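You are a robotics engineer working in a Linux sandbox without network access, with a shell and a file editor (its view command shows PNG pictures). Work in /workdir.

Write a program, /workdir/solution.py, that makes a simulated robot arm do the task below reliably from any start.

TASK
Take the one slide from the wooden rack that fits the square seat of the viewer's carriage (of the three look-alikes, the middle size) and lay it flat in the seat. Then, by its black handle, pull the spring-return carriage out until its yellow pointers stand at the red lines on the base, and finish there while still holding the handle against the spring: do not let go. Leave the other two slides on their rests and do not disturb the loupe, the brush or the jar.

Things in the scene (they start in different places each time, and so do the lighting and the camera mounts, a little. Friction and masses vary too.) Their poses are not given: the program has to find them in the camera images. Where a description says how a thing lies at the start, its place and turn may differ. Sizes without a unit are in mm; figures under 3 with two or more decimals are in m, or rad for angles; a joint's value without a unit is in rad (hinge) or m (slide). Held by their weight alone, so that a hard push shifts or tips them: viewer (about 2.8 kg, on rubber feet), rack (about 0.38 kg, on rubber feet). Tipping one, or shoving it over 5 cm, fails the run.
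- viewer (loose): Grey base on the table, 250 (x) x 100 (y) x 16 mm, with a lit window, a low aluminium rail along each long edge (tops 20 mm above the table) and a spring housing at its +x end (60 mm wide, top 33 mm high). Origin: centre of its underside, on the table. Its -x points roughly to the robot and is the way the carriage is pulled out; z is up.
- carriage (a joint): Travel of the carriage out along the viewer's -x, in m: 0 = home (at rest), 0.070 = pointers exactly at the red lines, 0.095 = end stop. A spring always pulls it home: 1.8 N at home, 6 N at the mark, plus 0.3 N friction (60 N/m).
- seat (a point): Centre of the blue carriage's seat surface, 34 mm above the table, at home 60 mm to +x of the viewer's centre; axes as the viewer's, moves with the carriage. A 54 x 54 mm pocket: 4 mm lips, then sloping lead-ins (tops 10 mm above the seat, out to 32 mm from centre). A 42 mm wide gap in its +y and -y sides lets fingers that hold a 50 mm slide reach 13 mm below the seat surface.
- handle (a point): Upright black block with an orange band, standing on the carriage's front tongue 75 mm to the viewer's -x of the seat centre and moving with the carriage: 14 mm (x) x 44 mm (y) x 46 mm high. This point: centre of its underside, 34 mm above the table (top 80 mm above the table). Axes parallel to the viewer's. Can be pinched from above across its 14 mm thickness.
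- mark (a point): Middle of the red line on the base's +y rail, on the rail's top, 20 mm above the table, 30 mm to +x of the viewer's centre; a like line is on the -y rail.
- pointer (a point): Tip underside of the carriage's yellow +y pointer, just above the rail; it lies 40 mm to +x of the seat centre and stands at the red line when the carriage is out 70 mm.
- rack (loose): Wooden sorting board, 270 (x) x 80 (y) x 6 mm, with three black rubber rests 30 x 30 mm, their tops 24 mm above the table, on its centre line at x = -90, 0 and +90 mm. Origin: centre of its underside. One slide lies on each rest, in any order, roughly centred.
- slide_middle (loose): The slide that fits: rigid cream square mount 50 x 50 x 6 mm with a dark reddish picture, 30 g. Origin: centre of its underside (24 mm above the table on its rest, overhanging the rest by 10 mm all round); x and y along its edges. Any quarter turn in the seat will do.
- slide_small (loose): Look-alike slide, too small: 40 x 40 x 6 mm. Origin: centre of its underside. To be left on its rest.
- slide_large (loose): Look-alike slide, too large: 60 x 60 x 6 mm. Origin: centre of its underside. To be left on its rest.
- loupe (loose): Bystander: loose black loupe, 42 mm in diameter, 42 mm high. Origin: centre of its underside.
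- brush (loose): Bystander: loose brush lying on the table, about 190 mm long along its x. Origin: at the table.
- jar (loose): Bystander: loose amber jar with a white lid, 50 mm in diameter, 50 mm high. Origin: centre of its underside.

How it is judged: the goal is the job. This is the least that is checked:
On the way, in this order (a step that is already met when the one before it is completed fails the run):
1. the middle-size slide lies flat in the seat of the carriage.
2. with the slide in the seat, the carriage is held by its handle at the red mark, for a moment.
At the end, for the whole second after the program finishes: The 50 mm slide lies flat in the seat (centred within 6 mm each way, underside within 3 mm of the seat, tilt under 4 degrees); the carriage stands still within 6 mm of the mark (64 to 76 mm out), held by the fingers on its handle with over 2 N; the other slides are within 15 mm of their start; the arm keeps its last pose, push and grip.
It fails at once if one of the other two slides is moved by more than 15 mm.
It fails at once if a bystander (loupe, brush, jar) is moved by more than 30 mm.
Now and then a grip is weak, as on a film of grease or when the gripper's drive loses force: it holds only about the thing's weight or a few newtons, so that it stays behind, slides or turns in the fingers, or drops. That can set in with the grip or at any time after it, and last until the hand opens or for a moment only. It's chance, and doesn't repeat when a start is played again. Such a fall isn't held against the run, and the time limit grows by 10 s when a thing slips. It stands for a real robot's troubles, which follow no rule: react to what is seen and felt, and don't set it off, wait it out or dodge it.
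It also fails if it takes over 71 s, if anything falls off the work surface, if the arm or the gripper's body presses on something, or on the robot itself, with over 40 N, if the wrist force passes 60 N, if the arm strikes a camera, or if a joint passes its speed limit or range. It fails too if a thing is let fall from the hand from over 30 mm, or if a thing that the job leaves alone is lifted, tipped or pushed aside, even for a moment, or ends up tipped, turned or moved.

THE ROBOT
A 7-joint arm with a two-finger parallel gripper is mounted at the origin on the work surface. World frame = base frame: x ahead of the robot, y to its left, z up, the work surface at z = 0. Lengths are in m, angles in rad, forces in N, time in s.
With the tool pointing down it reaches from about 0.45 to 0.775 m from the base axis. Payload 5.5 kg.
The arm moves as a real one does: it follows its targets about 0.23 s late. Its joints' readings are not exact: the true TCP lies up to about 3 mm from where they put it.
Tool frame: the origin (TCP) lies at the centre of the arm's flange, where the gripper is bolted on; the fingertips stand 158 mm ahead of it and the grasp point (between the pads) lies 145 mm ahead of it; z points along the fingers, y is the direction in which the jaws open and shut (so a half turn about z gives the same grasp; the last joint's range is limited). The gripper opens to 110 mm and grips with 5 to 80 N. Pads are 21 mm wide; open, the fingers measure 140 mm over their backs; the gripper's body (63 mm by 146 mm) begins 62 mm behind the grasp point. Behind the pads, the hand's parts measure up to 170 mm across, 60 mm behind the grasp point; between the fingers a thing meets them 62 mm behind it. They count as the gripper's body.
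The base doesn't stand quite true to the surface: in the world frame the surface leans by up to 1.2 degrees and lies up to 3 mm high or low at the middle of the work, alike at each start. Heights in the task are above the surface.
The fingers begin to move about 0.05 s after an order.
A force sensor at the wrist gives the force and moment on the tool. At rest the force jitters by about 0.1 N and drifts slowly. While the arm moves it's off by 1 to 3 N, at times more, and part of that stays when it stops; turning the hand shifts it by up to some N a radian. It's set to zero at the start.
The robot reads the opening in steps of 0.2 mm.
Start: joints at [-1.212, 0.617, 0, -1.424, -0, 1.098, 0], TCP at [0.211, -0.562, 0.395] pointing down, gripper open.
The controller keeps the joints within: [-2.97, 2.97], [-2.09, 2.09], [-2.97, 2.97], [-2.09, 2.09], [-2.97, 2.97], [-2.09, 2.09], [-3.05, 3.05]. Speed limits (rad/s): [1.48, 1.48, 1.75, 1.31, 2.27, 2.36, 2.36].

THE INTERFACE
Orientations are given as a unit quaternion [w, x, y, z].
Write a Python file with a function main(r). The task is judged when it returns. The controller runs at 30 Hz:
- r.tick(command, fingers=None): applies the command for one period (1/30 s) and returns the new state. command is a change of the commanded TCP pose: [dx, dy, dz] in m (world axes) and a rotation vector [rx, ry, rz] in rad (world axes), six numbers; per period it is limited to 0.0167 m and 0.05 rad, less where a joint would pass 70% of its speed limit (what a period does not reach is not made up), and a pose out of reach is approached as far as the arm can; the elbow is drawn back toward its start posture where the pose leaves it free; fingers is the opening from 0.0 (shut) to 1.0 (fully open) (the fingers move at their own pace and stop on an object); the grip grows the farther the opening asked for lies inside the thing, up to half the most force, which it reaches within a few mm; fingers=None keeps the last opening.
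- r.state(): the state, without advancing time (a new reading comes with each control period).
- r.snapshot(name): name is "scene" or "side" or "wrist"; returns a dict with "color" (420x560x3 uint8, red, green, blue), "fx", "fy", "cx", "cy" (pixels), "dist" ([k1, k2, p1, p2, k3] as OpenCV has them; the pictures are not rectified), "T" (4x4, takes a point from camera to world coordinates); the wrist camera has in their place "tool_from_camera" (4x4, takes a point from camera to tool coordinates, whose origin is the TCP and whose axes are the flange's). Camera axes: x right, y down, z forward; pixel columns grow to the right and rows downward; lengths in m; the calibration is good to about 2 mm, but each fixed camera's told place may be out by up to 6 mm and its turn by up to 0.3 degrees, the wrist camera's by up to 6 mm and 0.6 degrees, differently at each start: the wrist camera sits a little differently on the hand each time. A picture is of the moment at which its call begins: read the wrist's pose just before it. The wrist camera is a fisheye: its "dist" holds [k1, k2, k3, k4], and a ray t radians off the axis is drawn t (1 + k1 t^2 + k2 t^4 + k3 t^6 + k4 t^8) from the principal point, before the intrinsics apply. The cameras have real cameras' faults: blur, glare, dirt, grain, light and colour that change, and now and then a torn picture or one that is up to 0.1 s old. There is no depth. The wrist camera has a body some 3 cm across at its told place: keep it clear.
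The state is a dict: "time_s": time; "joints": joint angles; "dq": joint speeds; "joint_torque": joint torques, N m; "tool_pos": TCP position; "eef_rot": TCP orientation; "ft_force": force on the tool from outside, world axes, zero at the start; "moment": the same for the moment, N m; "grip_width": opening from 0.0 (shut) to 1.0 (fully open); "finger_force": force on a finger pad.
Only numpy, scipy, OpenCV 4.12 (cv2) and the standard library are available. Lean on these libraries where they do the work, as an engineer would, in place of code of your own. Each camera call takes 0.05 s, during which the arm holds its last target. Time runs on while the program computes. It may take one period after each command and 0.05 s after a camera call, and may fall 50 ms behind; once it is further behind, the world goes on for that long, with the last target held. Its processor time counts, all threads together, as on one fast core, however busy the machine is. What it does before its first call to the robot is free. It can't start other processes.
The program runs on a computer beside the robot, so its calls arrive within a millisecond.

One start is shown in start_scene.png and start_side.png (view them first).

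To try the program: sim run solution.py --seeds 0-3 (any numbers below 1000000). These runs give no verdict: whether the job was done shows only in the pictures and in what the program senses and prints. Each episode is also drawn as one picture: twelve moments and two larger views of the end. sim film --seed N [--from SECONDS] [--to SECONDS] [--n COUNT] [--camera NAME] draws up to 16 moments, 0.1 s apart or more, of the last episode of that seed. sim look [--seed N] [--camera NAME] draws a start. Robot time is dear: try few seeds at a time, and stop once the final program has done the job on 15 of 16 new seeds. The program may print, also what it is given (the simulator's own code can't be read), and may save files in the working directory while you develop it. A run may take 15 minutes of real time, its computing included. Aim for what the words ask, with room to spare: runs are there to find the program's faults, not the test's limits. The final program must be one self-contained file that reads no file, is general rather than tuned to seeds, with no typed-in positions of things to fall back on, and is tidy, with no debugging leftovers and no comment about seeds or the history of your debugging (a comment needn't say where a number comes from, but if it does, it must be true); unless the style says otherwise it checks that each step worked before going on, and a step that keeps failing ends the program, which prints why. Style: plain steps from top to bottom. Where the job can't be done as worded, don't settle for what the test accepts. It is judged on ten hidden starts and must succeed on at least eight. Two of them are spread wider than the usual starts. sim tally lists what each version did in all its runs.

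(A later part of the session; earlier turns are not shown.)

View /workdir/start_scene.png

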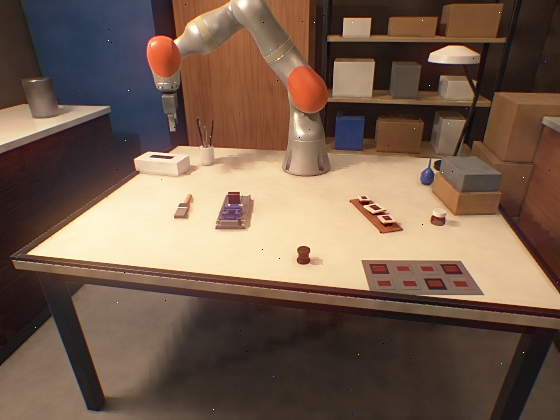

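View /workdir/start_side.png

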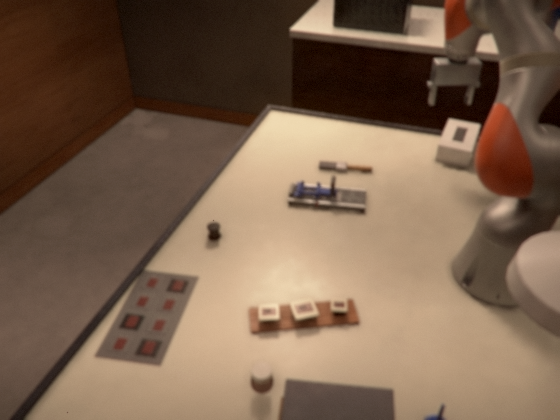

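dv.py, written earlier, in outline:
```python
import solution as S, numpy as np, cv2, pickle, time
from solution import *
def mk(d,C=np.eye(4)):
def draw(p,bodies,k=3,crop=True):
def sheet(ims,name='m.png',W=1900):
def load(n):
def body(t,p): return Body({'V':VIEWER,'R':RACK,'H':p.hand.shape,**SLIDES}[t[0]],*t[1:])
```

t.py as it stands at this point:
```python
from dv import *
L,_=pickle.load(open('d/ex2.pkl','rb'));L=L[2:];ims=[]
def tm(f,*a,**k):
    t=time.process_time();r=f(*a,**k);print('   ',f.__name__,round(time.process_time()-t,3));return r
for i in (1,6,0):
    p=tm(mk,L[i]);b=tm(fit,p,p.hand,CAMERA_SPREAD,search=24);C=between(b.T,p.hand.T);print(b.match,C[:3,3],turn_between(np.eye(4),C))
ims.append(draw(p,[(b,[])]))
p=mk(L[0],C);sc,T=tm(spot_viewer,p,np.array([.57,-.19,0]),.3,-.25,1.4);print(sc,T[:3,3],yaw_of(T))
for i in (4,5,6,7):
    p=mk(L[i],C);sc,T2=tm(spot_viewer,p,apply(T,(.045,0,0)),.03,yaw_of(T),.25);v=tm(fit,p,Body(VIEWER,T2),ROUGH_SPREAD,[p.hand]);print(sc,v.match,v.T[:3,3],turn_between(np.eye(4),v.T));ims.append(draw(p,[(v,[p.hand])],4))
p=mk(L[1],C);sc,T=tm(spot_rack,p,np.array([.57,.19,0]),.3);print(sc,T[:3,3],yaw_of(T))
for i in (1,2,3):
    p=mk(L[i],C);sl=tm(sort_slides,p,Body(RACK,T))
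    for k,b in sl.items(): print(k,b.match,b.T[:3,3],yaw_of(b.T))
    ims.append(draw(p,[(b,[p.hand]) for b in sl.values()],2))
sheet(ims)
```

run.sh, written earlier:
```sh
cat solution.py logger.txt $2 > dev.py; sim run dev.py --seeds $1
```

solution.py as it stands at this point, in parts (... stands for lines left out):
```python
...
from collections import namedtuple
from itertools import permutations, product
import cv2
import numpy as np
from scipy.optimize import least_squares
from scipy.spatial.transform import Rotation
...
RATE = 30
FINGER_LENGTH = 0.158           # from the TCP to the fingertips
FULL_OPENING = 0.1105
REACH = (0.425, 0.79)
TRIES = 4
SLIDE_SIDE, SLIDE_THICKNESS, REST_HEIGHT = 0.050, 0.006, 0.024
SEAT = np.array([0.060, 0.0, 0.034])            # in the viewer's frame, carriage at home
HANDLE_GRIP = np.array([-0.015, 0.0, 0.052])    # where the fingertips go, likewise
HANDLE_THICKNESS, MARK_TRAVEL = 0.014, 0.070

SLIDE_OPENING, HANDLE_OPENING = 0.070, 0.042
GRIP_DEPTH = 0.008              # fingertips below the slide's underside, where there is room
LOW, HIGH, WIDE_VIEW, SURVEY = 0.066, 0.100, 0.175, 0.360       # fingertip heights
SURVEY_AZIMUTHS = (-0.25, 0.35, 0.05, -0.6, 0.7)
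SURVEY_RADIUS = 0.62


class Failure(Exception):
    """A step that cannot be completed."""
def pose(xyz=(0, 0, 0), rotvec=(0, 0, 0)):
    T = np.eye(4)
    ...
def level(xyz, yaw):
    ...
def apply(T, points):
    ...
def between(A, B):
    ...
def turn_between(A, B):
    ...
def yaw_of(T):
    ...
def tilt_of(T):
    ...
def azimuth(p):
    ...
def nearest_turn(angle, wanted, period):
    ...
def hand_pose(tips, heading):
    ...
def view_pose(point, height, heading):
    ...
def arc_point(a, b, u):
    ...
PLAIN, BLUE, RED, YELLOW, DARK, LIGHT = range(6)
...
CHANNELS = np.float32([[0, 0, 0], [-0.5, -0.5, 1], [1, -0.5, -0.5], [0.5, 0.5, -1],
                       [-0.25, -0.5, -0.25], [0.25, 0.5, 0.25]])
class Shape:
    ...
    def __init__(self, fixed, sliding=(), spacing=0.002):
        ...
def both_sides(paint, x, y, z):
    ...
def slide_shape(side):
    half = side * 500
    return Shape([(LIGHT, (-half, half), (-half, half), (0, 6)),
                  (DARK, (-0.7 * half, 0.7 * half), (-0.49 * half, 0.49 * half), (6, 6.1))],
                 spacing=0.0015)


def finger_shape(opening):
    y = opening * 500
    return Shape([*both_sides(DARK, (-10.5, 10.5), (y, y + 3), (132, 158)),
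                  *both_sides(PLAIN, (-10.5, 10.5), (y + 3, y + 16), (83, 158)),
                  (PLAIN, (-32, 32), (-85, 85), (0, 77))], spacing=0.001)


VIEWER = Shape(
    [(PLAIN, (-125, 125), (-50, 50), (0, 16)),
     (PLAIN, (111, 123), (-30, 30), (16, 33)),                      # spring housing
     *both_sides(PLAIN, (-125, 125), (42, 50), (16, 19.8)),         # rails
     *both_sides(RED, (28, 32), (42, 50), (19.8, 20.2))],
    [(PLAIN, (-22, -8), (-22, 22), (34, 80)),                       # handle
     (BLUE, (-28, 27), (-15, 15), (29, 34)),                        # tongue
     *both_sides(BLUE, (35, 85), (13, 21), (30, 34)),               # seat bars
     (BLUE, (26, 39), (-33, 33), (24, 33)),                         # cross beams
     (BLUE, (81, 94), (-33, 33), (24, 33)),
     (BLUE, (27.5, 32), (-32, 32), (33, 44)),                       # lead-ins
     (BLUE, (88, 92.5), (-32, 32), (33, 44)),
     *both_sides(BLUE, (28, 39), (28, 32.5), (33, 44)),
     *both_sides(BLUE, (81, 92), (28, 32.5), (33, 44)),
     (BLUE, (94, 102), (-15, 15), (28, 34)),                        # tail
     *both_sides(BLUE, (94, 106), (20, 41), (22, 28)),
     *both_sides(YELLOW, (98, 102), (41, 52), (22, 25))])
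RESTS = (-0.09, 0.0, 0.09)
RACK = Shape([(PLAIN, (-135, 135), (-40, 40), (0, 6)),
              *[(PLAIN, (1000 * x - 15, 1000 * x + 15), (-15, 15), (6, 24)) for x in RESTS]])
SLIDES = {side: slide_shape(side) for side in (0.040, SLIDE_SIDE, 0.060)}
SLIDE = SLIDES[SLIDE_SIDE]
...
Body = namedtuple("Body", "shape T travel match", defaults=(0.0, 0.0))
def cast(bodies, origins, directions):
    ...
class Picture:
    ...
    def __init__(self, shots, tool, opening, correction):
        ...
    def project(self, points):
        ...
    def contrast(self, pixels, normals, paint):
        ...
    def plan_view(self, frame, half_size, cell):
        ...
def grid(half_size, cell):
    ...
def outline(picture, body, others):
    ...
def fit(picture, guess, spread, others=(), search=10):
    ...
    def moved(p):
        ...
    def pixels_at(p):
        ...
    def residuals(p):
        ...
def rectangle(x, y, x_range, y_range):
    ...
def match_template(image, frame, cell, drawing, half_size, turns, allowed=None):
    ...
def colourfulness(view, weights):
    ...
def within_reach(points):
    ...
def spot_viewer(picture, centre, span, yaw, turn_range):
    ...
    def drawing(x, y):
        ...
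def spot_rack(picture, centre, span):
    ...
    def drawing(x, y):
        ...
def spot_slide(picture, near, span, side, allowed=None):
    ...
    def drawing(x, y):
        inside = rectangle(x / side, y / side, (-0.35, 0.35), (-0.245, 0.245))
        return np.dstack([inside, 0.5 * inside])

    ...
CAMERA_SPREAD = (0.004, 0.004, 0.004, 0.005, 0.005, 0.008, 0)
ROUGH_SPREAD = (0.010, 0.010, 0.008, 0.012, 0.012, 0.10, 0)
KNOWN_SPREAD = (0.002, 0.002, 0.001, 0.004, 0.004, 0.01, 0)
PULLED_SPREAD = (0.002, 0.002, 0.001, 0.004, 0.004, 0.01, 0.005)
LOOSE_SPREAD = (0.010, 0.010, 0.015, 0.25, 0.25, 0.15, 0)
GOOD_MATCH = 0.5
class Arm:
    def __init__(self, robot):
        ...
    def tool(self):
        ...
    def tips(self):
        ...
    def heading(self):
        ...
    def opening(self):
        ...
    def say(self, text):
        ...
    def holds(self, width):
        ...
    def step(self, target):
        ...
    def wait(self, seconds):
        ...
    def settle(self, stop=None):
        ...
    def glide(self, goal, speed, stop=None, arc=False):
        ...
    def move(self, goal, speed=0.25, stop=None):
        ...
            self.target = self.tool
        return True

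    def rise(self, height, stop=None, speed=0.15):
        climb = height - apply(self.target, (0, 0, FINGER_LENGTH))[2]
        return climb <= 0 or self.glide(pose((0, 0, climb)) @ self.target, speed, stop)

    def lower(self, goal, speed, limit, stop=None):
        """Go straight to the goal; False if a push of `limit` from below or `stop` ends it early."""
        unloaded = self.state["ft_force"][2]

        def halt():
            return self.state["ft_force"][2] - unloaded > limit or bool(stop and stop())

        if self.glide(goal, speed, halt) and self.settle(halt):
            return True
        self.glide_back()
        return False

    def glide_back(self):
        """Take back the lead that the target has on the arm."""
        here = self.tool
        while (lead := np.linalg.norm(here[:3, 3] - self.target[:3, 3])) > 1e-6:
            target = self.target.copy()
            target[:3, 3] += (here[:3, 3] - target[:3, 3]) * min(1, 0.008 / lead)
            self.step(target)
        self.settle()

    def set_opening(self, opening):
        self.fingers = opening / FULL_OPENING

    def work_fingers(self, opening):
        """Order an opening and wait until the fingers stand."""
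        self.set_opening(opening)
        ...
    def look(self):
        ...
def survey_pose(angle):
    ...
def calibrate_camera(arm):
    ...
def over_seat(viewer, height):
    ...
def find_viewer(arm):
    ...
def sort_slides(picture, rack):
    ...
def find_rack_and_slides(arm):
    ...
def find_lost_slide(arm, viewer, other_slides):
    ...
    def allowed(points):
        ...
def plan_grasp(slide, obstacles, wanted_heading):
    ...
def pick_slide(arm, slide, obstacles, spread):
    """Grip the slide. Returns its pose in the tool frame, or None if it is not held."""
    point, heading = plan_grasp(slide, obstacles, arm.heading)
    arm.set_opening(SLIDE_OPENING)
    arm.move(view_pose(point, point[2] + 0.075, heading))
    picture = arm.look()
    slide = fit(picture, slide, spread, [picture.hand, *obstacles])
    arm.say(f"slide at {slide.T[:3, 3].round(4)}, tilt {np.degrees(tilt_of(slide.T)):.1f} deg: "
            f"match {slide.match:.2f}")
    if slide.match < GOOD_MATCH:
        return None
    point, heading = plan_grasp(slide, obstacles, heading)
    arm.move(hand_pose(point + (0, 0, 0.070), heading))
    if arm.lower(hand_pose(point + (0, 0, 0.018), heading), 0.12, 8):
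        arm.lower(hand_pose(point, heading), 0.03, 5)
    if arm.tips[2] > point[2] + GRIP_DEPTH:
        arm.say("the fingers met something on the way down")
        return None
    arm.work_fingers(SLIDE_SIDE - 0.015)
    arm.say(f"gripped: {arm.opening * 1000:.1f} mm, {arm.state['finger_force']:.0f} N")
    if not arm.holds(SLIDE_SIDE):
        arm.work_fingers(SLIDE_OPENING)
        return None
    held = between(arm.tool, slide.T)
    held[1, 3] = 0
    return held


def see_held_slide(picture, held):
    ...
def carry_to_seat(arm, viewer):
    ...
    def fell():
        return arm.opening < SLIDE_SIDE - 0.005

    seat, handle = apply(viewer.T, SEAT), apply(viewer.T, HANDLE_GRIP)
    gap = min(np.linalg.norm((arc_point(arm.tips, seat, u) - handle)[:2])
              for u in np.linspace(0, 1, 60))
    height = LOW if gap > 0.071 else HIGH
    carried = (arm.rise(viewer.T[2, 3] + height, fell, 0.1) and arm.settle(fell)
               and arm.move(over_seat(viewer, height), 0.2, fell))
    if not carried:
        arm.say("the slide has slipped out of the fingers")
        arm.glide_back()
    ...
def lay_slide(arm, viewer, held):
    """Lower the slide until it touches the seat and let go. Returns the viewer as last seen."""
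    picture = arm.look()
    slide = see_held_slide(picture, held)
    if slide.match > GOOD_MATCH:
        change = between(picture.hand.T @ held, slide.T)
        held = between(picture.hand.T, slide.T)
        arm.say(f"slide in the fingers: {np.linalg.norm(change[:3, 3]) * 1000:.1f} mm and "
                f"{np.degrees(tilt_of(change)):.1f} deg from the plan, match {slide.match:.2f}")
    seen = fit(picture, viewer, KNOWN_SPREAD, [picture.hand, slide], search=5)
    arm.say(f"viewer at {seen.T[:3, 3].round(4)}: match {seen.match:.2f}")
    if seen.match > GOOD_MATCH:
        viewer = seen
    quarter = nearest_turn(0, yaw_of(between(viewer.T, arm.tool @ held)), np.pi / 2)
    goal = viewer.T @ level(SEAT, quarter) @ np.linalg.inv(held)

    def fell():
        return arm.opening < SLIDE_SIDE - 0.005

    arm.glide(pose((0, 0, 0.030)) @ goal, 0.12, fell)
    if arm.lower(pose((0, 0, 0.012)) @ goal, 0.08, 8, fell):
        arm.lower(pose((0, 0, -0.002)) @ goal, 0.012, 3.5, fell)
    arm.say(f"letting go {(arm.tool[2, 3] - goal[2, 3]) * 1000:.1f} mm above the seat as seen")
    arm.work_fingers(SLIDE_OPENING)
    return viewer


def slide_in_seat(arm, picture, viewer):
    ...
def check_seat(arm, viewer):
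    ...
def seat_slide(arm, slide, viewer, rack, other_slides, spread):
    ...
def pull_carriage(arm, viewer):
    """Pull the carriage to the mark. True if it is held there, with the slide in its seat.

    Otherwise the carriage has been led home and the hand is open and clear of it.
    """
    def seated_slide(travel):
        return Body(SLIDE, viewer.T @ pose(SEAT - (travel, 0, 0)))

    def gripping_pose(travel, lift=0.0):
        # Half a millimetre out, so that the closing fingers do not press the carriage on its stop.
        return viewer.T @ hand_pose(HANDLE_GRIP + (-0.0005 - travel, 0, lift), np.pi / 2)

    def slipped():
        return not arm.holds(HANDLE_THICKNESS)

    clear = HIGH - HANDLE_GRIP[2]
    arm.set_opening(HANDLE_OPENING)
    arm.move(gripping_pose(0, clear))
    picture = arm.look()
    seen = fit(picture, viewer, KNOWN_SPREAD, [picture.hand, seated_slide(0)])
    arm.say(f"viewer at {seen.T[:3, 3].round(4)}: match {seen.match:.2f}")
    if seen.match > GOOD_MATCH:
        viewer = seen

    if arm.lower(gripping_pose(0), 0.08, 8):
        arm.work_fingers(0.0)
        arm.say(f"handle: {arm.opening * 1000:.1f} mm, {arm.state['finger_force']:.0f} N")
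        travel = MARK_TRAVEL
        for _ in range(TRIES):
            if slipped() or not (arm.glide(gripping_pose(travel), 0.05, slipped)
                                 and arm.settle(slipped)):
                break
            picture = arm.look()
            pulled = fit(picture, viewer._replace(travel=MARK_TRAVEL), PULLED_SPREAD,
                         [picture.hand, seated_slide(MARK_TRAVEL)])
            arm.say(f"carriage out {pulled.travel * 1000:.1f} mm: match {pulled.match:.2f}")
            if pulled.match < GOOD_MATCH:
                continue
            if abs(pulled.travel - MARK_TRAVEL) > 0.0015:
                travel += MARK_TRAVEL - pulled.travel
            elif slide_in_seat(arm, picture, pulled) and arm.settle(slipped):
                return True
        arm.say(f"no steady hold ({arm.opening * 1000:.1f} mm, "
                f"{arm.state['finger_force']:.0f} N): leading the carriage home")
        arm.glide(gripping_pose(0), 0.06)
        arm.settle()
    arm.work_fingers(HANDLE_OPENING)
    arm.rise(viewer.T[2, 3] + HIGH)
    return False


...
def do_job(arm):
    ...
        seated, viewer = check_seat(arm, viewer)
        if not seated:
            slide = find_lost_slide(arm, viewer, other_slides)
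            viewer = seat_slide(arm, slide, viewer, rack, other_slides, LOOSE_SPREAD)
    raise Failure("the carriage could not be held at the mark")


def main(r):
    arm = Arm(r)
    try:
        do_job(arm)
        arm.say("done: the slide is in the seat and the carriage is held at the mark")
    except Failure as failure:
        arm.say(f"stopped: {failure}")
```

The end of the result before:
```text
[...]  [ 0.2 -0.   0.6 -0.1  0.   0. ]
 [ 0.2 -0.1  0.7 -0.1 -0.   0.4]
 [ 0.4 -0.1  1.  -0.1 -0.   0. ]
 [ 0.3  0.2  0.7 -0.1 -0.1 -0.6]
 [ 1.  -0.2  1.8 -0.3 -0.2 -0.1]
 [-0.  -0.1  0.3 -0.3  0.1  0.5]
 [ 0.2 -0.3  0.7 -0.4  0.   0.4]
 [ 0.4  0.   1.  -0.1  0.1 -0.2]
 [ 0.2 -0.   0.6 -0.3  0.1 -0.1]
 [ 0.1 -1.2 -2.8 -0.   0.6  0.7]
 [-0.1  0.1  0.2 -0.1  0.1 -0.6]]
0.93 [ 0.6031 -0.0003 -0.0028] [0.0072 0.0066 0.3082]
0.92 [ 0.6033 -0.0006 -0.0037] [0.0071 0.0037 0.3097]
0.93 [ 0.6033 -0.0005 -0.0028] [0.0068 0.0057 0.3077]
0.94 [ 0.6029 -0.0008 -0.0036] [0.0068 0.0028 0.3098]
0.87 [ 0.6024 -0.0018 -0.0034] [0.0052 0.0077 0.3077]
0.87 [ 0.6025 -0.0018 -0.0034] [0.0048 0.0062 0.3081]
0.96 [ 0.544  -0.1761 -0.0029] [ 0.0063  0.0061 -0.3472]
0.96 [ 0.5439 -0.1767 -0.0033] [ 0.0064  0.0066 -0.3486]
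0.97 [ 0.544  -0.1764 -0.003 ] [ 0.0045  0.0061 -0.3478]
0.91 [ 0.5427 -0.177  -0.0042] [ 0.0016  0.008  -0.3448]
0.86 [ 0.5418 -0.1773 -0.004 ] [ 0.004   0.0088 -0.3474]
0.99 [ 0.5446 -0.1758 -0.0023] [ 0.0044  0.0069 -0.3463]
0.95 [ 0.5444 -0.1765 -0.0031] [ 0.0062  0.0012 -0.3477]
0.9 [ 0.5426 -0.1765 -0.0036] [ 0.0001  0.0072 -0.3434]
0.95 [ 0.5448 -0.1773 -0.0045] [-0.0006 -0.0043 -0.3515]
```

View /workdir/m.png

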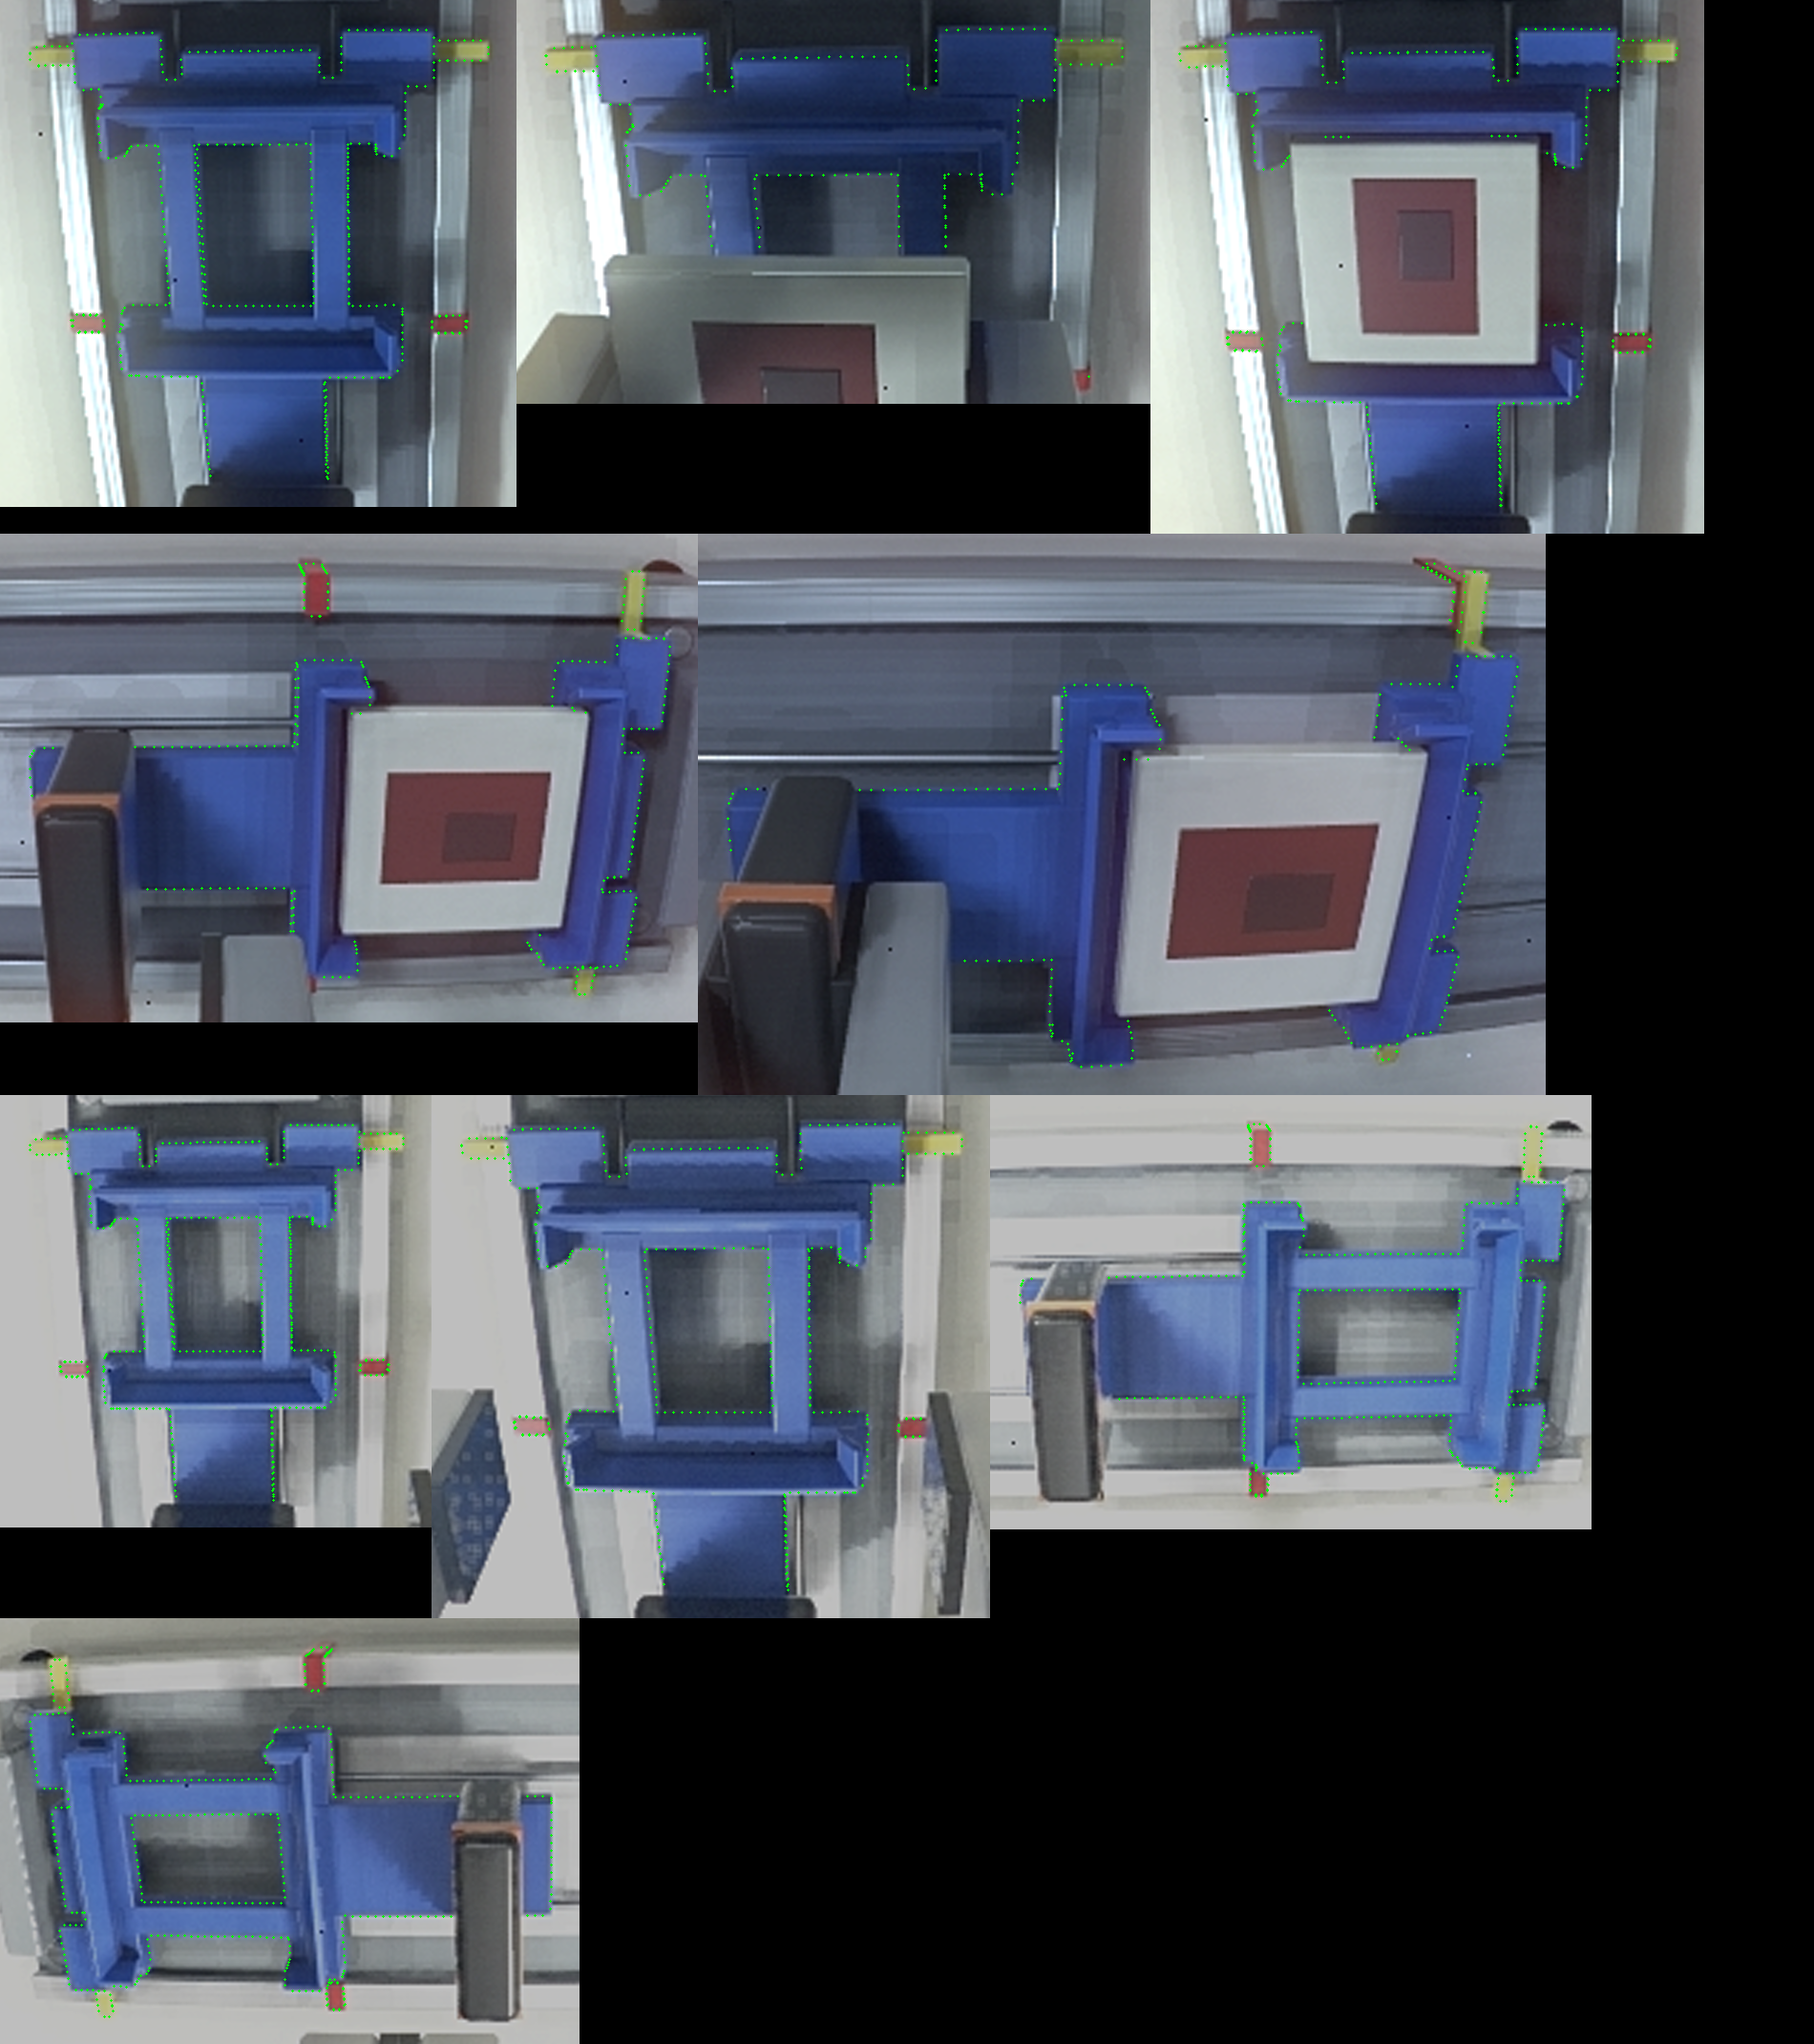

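```bash
cd /workdir; cat > ed.py <<'E'
s=open('solution.py').read()
a=s.index("     *both_sides(RED, (28, 32)");b=s.index("RESTS = (")
s=s[:a]+'''     *both_sides(RED, (27.5, 32.5), (41.6, 50.3), (19.8, 20.2)),    # marks
     *both_sides(RED, (27.5, 32.5), (50, 50.3), (4, 19.8))],
    [(PLAIN, (-22, -8), (-22, 22), (34, 80)),                       # handle
     (BLUE, (-30, 27), (-15, 15), (26.5, 34)),                      # tongue
     *both_sides(BLUE, (35, 85), (13, 21), (30.5, 34)),             # seat bars
     (BLUE, (25.4, 38.7), (-33.6, 33.6), (27, 33.7)),               # cross beams
     (BLUE, (81.3, 94.6), (-33.6, 33.6), (27, 33.7)),
     (BLUE, (28, 31.5), (-32, 32), (33, 43.5)),                     # lead-ins
     (BLUE, (88.5, 92), (-32, 32), (33, 43.5)),
     *both_sides(BLUE, (28, 38.7), (27.2, 32), (33, 43.5)),
     *both_sides(BLUE, (81.3, 92), (27.2, 32), (33, 43.5)),
     (BLUE, (94, 102.2), (-15, 15), (32.5, 33.5)),                  # tail
     *both_sides(BLUE, (93.7, 106.3), (20, 40), (30.5, 31.5)),
     *both_sides(YELLOW, (97.7, 102.3), (40, 53), (22.5, 23))])     # pointers
'''+s[b:]
open('solution.py','w').write(s)
E
python3 ed.py; cat > t.py <<'E'
from dv import *
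import glob
h=25
pic=(DARK,(-.7*h,.7*h),(-.49*h,.49*h),(6,6.1))
M={'sil':SLIDE,'top':Shape([(PLAIN,(-h,h),(-h,h),(0,5.9)),(LIGHT,(-h,h),(-h,h),(5.9,6)),pic],spacing=.0015),'pic':Shape([(PLAIN,(-h,h),(-h,h),(0,6)),pic],spacing=.0015)}
for n in glob.glob('d/L*.pkl'):
    L=load(n)
    for f in L['fits']:
        if f[5][0]==.05 and f[5][3]>.8:
            p=L['P'][f[0]];g=body(f[1],p);o=[body(o,p) for o in f[3]]
            if len(o)==2:
                v=fit(p,o[1],KNOWN_SPREAD,[p.hand,g]);g=g._replace(T=v.T@between(o[1].T,g.T));o[1]=v
            for k,m in M.items():
                b=fit(p,g._replace(shape=m),LOOSE_SPREAD,o);e=between(g.T,b.T)
                print(f[0],k,(e[:3,3]*1000).round(1),np.degrees(turn_between(np.eye(4),e))[:2].round(1),round(b.match,2),end=' | ')
            print()
E
python3 t.py
```

```text
4 sil [ 0.   0.1 -4.8] [0.6 1.9] 1.0 | 4 top [-0.1 -0.  -4.8] [-0.1  1.7] 1.0 | 4 pic [-0.9 -0.4  0.8] [0.4 7.9] 1.0 | 
5 sil [0.2 0.9 0.6] [0.4 0.8] 1.0 | 5 top [-0.2  1.  -0.1] [0.3 0. ] 1.0 | 5 pic [2.4 0.4 5.4] [ 1.2 -1.6] 1.0 | 
6 sil [ 1.7 -0.2  2.1] [ 0.8 -0.7] 1.0 | 6 top [ 1.9 -0.2  2.2] [ 0.9 -0.2] 1.0 | 6 pic [ 2.3 -0.4  2.9] [ 0.3 -0.7] 1.0 | 
7 sil [ 0.5  1.  -0.6] [-0.  -0.3] 1.0 | 7 top [ 0.1  1.1 -1.3] [ 0.3 -0.9] 1.0 | 7 pic [2.  0.6 2.9] [ 0.1 -1.3] 1.0 | 
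10 sil [ 1.7  0.1 -1.5] [-0.6  0.1] 0.99 | 10 top [0.2 2.  1.3] [ 0.6 -0.1] 0.76 | 10 pic [0.8 1.4 1.1] [-1.7  1.2] 1.0 | 
4 sil [ 0.9 -0.  -4.5] [-2.1  0.5] 1.0 | 4 top [ 0.3 -0.  -2.7] [-2.2 -0.3] 1.0 | 4 pic [ 0.5  0.1 -3.5] [-1.7  1.5] 1.0 | 
5 sil [-0.6  0.8  1.1] [-1.5  0.2] 1.0 | 5 top [-0.9  0.8  1.4] [-1.2 -0.7] 1.0 | 5 pic [-1.2  0.9  2.3] [-1.8  0.7] 1.0 | 
6 sil [-0.   0.2  0.1] [-0.6 -0.4] 1.0 | 6 top [-0.4  0.3  0.4] [-0.2 -0.6] 1.0 | 6 pic [-1.3  0.4  1.6] [-0.7  0.4] 1.0 | 
7 sil [ 0.5  0.7 -0.4] [ 0.3 -0.5] 1.0 | 7 top [ 0.4  0.7 -0.4] [ 0.4 -0.5] 1.0 | 7 pic [1.3 0.4 1.4] [-0.5 -1.7] 1.0 | 
9 sil [ 1.7  0.  -0.8] [-0.6  0.8] 1.0 | 9 top [-0.2  2.   2.1] [ 1.  -0.4] 0.79 | 9 pic [1.3 0.5 0.3] [-1.2  1.2] 1.0 |
```

```bash
cd /workdir; cat > t.py <<'E'
from dv import *
import glob
h=25
M=Shape([(LIGHT,(-h,h),(-h,h),(0,6))],spacing=.0015)
ims=[]
for n in glob.glob('d/L*.pkl'):
    L=load(n)
    for f in L['fits']:
        if f[5][0]==.05 and f[5][3]>.8:
            p=L['P'][f[0]];o=[body(o,p) for o in f[3]];g=fit(p,body(f[1],p),LOOSE_SPREAD if f[0]>5 else ROUGH_SPREAD,o)
            i,nr=outline(p,g,o);P=SLIDE.points[i];px=p.project(apply(g.T,P));st=np.linspace(-3,3,61);t=px[:,None]+st[:,None]*nr[:,None];pa=SLIDE.paint[SLIDE.owner[i]];sc=p.contrast(t,nr,pa);d=st[sc.argmax(1)]
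            r=[]
            for c,lim in((DARK,(.0174,.0122)),(LIGHT,(.0249,.0249))):
                for ax in(0,1):
                    for s in(1,-1):
                        m=(pa==c)&(s*P[:,ax]>lim[ax]);r.append(np.median(d[m]) if m.any() else np.nan)
            print(f[0],np.round(r,2))
            if f[0]==6: ims.append(draw(p,[(g,o)],6))
sheet(ims)
E
python3 t.py
```

View /workdir/m.png

```text
4 [ 0.2 -0.4  0.3  0.3 -0.3  0.1 -0.2 -0.1]
5 [ 0.3   0.2   0.6   0.45 -3.   -0.1  -0.3  -0.3 ]
6 [ 0.2  0.2  0.1  0.3 -0.9 -0.2 -1.7 -0.9]
7 [ 0.1   0.45  0.35  0.4  -3.   -0.3  -0.2  -0.3 ]
10 [ 0.5  0.1  0.3  0.9 -0.2 -0.2 -0.6 -0.4]
4 [-0.2  0.1  0.2  0.  -0.1 -0.3  0.   0.4]
5 [ 0.   0.   0.3  0.  -0.1 -2.1 -0.1  0.1]
6 [ 0.    0.2   0.3   0.45  0.   -0.4  -0.25 -0.6 ]
7 [ 0.    0.    0.1   0.3  -1.15 -0.1   0.1  -0.2 ]
9 [ 0.3  -0.05  0.2   0.4  -0.2   0.1  -0.2  -0.3 ]
```

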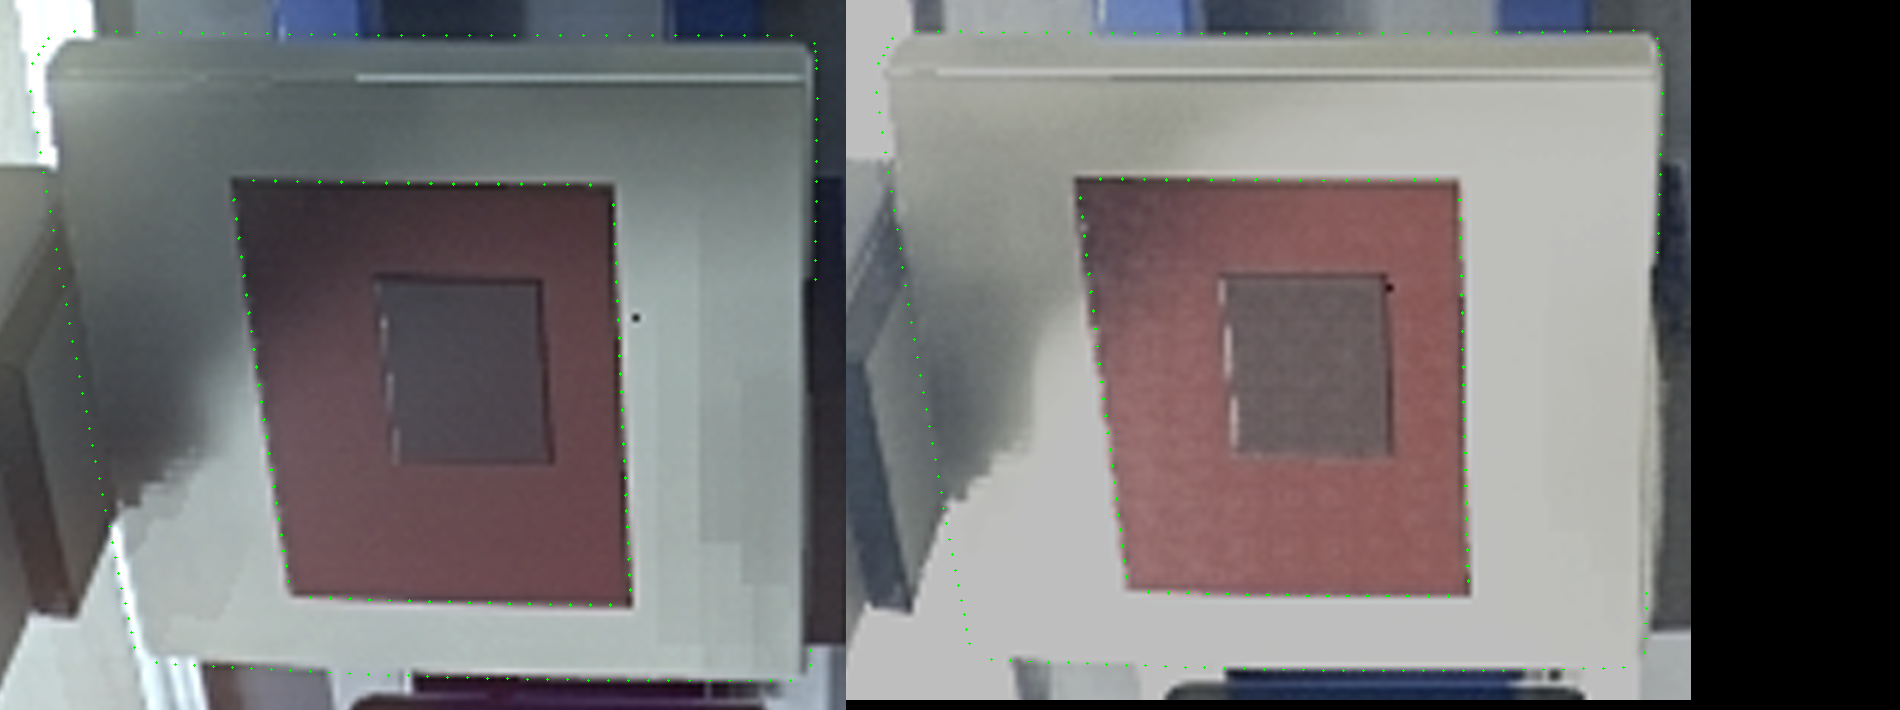

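```bash
cd /workdir; cat > ed.py <<'E'
s=open('solution.py').read()
def rep(a,b):
    global s
    assert s.count(a)==1,a
    s=s.replace(a,b)
rep('''    return Shape([(LIGHT, (-half, half), (-half, half), (0, 6)),
                  (DARK, (-0.7 * half, 0.7 * half), (-0.49 * half, 0.49 * half), (6, 6.1))],''',
'''    rim = half - 0.1        # the edges are bevelled
    return Shape([(LIGHT, (-rim, rim), (-rim, rim), (0.2, 5.9)),
                  (DARK, (-0.7 * half, 0.7 * half), (-0.5 * half, 0.5 * half), (5.9, 6.3))],''')
rep("(-0.245, 0.245)","(-0.25, 0.25)")
a=s.index("    def lower(self");b=s.index("    def glide_back")
s=s[:a]+'''    def lower(self, goal, speed, stop=None):
        """Go straight to the goal; False if a push from below or `stop` ends it early."""
        unloaded = self.state["ft_force"][2]
        limit = 3 + 50 * speed      # the force reading is worse the faster the arm moves

        def halt():
            return self.state["ft_force"][2] - unloaded > limit or bool(stop and stop())

        if self.glide(goal, speed, halt) and self.settle(halt):
            return True
        self.halt()
        return False

    def halt(self):
        """Stop where the arm is, by taking back the lead that the target has on it."""
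        here = self.tool[:3, 3] + (0, 0, 0.0003)
        while (lead := np.linalg.norm(here - self.target[:3, 3])) > 1e-6:
            self.step(pose((here - self.target[:3, 3]) * min(1, 0.01 / lead)) @ self.target)
        self.settle()

'''+s[s.index("    def set_opening"):]
rep("arm.glide_back()","arm.halt()")
rep('''    if arm.lower(hand_pose(point + (0, 0, 0.018), heading), 0.12, 8):
        arm.lower(hand_pose(point, heading), 0.03, 5)
''','''    if arm.lower(hand_pose(point + (0, 0, 0.020), heading), 0.12):
        arm.lower(hand_pose(point, heading), 0.025 if spread is ROUGH_SPREAD else 0.012)
''')
rep("gripping_pose(0), 0.08, 8)","gripping_pose(0), 0.06)")
a=s.index("    quarter = nearest_turn(0");b=s.index('    arm.say(f"letting go')
s=s[:a]+'''
    # Turn the hand to level the slide, as far as there is room; it then meets the seat edge first.
    quarter = nearest_turn(0, yaw_of(between(viewer.T, arm.tool @ held)), np.pi / 2)
    seat = viewer.T @ level(SEAT, quarter)
    turn = turn_between(arm.tool @ held, seat)
    excess = max(np.linalg.norm(turn) - MOST_TILT, 0)
    goal = pose(rotvec=turn * (1 - excess / np.linalg.norm(turn))) @ arm.tool
    goal[:3, 3] += seat[:3, 3] - (goal @ held)[:3, 3]
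    overhang = SLIDE_SIDE / 2 * np.sin(excess) if slide.match > GOOD_MATCH else SLIDE_SIDE / 2

    def fell():
        return arm.opening < SLIDE_SIDE - 0.005

    goal = pose((0, 0, overhang)) @ goal
    arm.glide(pose((0, 0, 0.025)) @ goal, 0.08, fell)
    stages = ((0.012, 0.06), (0.003, 0.014), (-0.003 - overhang, 0.005))      # height, speed
    for height, speed in stages:
        if not arm.lower(pose((0, 0, height)) @ goal, speed, fell):
            break
'''+s[b:]
rep("LOW, HIGH, WIDE","MOST_TILT = 0.35                # of the hand, to level a slide that has turned in the fingers\nLOW, HIGH, WIDE")
rep("def main(r):\n","def main(r):\n    np.set_printoptions(suppress=True)\n")
open('solution.py','w').write(s)
E
python3 ed.py; sh run.sh 2-7
```

```text
seed 2: ran (30.68 s, 0.15 s of it while the program computed)
  peaks (forces smoothed over 0.04 s; joint_speed as a share of its limit): {'wrist_N': 12.72, 'joint_speed': 0.55}
  printed:
      2.9 s  finger pads: match 0.99
      3.6 s  viewer from above: score 0.87
      5.4 s  viewer at [ 0.5826 -0.1107 -0.003 ]: match 0.95
      7.9 s  rack from above: score 0.82
      9.6 s  slides: heights [0.0216 0.0178 0.0194], matches [1. 1. 1.]
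     11.2 s  slide at [0.6036 0.239  0.0204], tilt 0.1 deg: match 1.00
     14.5 s  gripped: 49.4 mm, 40 N
     18.1 s  slide in the fingers: 0.3 mm and 0.3 deg from the plan, match 1.00
     18.1 s  viewer at [ 0.5825 -0.111  -0.0032]: match 0.92
     21.5 s  letting go -0.6 mm above the seat as seen
     23.2 s  slide in the seat: off by [-0.   0.4 -1.1] mm, tilt 0.5 deg, match 1.00
     25.4 s  viewer at [ 0.5821 -0.1101 -0.0034]: match 0.92
     27.2 s  handle: 13.9 mm, 40 N
     29.1 s  carriage out 69.5 mm: match 0.91
     29.1 s  slide in the seat: off by [ 0.8 -0.4 -1. ] mm, tilt 0.4 deg, match 1.00
     29.4 s  done: the slide is in the seat and the carriage is held at the mark
    log d/L15130619.pkl
seed 3: ran (30.57 s, 0.17 s of it while the program computed)
  peaks (forces smoothed over 0.04 s; joint_speed as a share of its limit): {'wrist_N': 11.24, 'joint_speed': 0.61}
  printed:
      2.9 s  finger pads: match 0.98
      3.6 s  viewer from above: score 0.93
      5.4 s  viewer at [ 0.5824 -0.1548 -0.0031]: match 0.99
      8.0 s  rack from above: score 0.83
      9.6 s  slides: heights [0.0211 0.02   0.0188], matches [1. 1. 1.]
     11.2 s  slide at [0.6234 0.169  0.02  ], tilt 0.2 deg: match 1.00
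     14.5 s  gripped: 49.4 mm, 40 N
     17.9 s  slide in the fingers: 0.1 mm and 0.7 deg from the plan, match 1.00
     17.9 s  viewer at [ 0.5824 -0.1554 -0.0031]: match 0.92
     21.4 s  letting go -0.8 mm above the seat as seen
     23.1 s  slide in the seat: off by [ 0.3  0.4 -0.7] mm, tilt 0.6 deg, match 1.00
     25.3 s  viewer at [ 0.5818 -0.1554 -0.0035]: match 0.83
     27.0 s  handle: 13.9 mm, 40 N
     28.9 s  carriage out 69.2 mm: match 0.80
     28.9 s  slide in the seat: off by [ 1.3 -0.3 -1.2] mm, tilt 0.1 deg, match 1.00
     29.3 s  done: the slide is in the seat and the carriage is held at the mark
    log d/L15127626.pkl
seed 4: ran (30.78 s, 0.15 s of it while the program computed)
  peaks (forces smoothed over 0.04 s; joint_speed as a share of its limit): {'wrist_N': 10.83, 'joint_speed': 0.49}
  printed:
      2.9 s  finger pads: match 0.98
      3.6 s  viewer from above: score 0.92
      5.4 s  viewer at [ 0.5277 -0.1092 -0.0024]: match 0.96
      7.9 s  rack from above: score 0.84
      9.6 s  slides: heights [0.0219 0.0192 0.0187], matches [1. 1. 1.]
     11.0 s  slide at [0.4454 0.276  0.0217], tilt 0.3 deg: match 1.00
     14.4 s  gripped: 49.4 mm, 40 N
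     18.2 s  slide in the fingers: 0.5 mm and 1.1 deg from the plan, match 1.00
     18.2 s  viewer at [ 0.5275 -0.1095 -0.003 ]: match 0.92
     21.7 s  letting go -0.9 mm above the seat as seen
     23.4 s  slide in the seat: off by [ 0.2  0.2 -0.9] mm, tilt 0.4 deg, match 1.00
     25.6 s  viewer at [ 0.5271 -0.1097 -0.0029]: match 0.89
     27.3 s  handle: 13.9 mm, 40 N
     29.2 s  carriage out 69.3 mm: match 0.84
     29.2 s  slide in the seat: off by [ 1.1 -0.5 -1.2] mm, tilt 0.6 deg, match 1.00
     29.5 s  done: the slide is in the seat and the carriage is held at the mark
    log d/L15131810.pkl
seed 5: ran (30.66 s, 0.12 s of it while the program computed)
  peaks (forces smoothed over 0.04 s; joint_speed as a share of its limit): {'wrist_N': 15.9, 'joint_speed': 0.5}
  printed:
      2.9 s  finger pads: match 0.99
      3.6 s  viewer from above: score 0.89
      5.4 s  viewer at [ 0.5244 -0.151  -0.0025]: match 0.95
      8.0 s  rack from above: score 0.85
      9.8 s  slides: heights [0.0219 0.02   0.0188], matches [1. 1. 1.]
     11.2 s  slide at [0.5766 0.1803 0.0206], tilt 0.4 deg: match 1.00
     14.6 s  gripped: 49.4 mm, 40 N
     18.1 s  slide in the fingers: 0.2 mm and 0.2 deg from the plan, match 1.00
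     18.1 s  viewer at [ 0.5241 -0.1513 -0.0029]: match 0.96
     21.5 s  letting go -0.6 mm above the seat as seen
     23.2 s  slide in the seat: off by [-0.1  0.4 -1.4] mm, tilt 0.7 deg, match 1.00
     25.4 s  viewer at [ 0.5236 -0.1511 -0.003 ]: match 0.93
     27.2 s  handle: 13.9 mm, 40 N
     29.0 s  carriage out 69.4 mm: match 0.88
     29.0 s  slide in the seat: off by [ 1.  -0.1 -0.9] mm, tilt 0.3 deg, match 1.00
     29.4 s  done: the slide is in the seat and the carriage is held at the mark
    log d/L15131809.pkl
seed 6: stopped at 60.70 s: the force at the wrist passed 60 N (60.7 s, 0.56 s of it while the program computed)
  peaks (forces smoothed over 0.04 s; joint_speed as a share of its limit): {'wrist_N': 60.02, 'joint_speed': 0.62}
  printed:
      2.9 s  finger pads: match 0.99
      3.6 s  viewer from above: score 0.84
      5.5 s  viewer at [ 0.4668 -0.0943 -0.0018]: match 0.82
      7.8 s  rack from above: score 0.70
      9.5 s  slides: heights [0.0223 0.0176 0.0194], matches [1. 1. 1.]
     11.1 s  slide at [0.6108 0.2086 0.0204], tilt 0.4 deg: match 1.00
     14.4 s  gripped: 49.4 mm, 40 N
     17.8 s  slide in the fingers: 0.3 mm and 1.3 deg from the plan, match 1.00
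     17.8 s  viewer at [ 0.467  -0.0947 -0.0019]: match 0.68
     21.2 s  letting go -0.8 mm above the seat as seen
     22.9 s  slide in the seat: off by [ 0.5  0.3 -0.6] mm, tilt 0.4 deg, match 1.00
     25.1 s  viewer at [ 0.4662 -0.0946 -0.0024]: match 0.85
     26.9 s  handle: 13.9 mm, 40 N
     28.6 s  carriage out 71.6 mm: match 0.15
     29.2 s  carriage out 72.4 mm: match 0.15
     29.9 s  carriage out 71.0 mm: match 0.14
     30.5 s  carriage out 72.3 mm: match 0.14
     30.5 s  no steady hold (13.9 mm, 40 N): leading the carriage home
     36.1 s  slide in the seat: off by [ 1.4  0.4 -1.1] mm, tilt 0.2 deg, match 1.00
     38.9 s  viewer at [ 0.4761 -0.0973 -0.0024]: match 0.89
     40.6 s  handle: 13.9 mm, 40 N
     42.4 s  carriage out 65.2 mm: match 0.71
     43.1 s  carriage out 65.8 mm: match 0.73
     43.7 s  carriage out 66.4 mm: match 0.71
     44.4 s  carriage out 66.8 mm: match 0.78
     44.4 s  no steady hold (13.9 mm, 40 N): leading the carriage home
     50.2 s  slide in the seat: off by [ 3.8 -0.5  0.2] mm, tilt 11.9 deg, match 0.56
     51.7 s  slide seen at [ 0.5479 -0.1042  0.0275]: match 1.00
     53.3 s  slide at [ 0.5477 -0.1048  0.0302], tilt 6.0 deg: match 1.00
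     57.3 s  gripped: 49.4 mm, 40 N
     59.6 s  slide in the fingers: 2.3 mm and 12.0 deg from the plan, match 1.00
     59.6 s  viewer at [ 0.4766 -0.0986 -0.0021]: match 0.04
    log d/L15209770.pkl
seed 7: ran (32.54 s, 0.26 s of it while the program computed)
  peaks (forces smoothed over 0.04 s; joint_speed as a share of its limit): {'wrist_N': 15.36, 'joint_speed': 0.68}
  printed:
      2.9 s  finger pads: match 0.96
      3.6 s  viewer from above: score 0.89
      5.4 s  viewer at [ 0.4935 -0.1499 -0.0022]: match 1.00
      8.0 s  rack from above: score 0.83
     10.7 s  slides: heights [0.0212 0.021  0.0188], matches [1. 1. 1.]
     12.3 s  slide at [0.5737 0.1687 0.0204], tilt 0.0 deg: match 1.00
     15.6 s  gripped: 49.4 mm, 40 N
     19.0 s  slide in the fingers: 0.3 mm and 0.7 deg from the plan, match 1.00
     19.0 s  viewer at [ 0.4939 -0.1502 -0.002 ]: match 0.86
     22.5 s  letting go -1.1 mm above the seat as seen
     24.2 s  slide in the seat: off by [ 0.1  0.1 -1.5] mm, tilt 0.4 deg, match 1.00
     26.5 s  viewer at [ 0.4936 -0.1501 -0.0024]: match 0.82
     28.2 s  handle: 13.9 mm, 40 N
     30.1 s  carriage out 67.3 mm: match 0.80
     30.9 s  carriage out 69.4 mm: match 0.81
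     30.9 s  slide in the seat: off by [ 1.2 -0.9 -1.4] mm, tilt 0.4 deg, match 1.00
     31.2 s  done: the slide is in the seat and the carriage is held at the mark
    log d/L15170398.pkl
seed 2 drawn, picture: /workdir/pics/film_10_2.png
seed 3 drawn, picture: /workdir/pics/film_10_3.png
seed 4 drawn, picture: /workdir/pics/film_10_4.png
seed 5 drawn, picture: /workdir/pics/film_10_5.png
seed 6 drawn, picture: /workdir/pics/film_10_6.png
seed 7 drawn, picture: /workdir/pics/film_10_7.png
6 run
```

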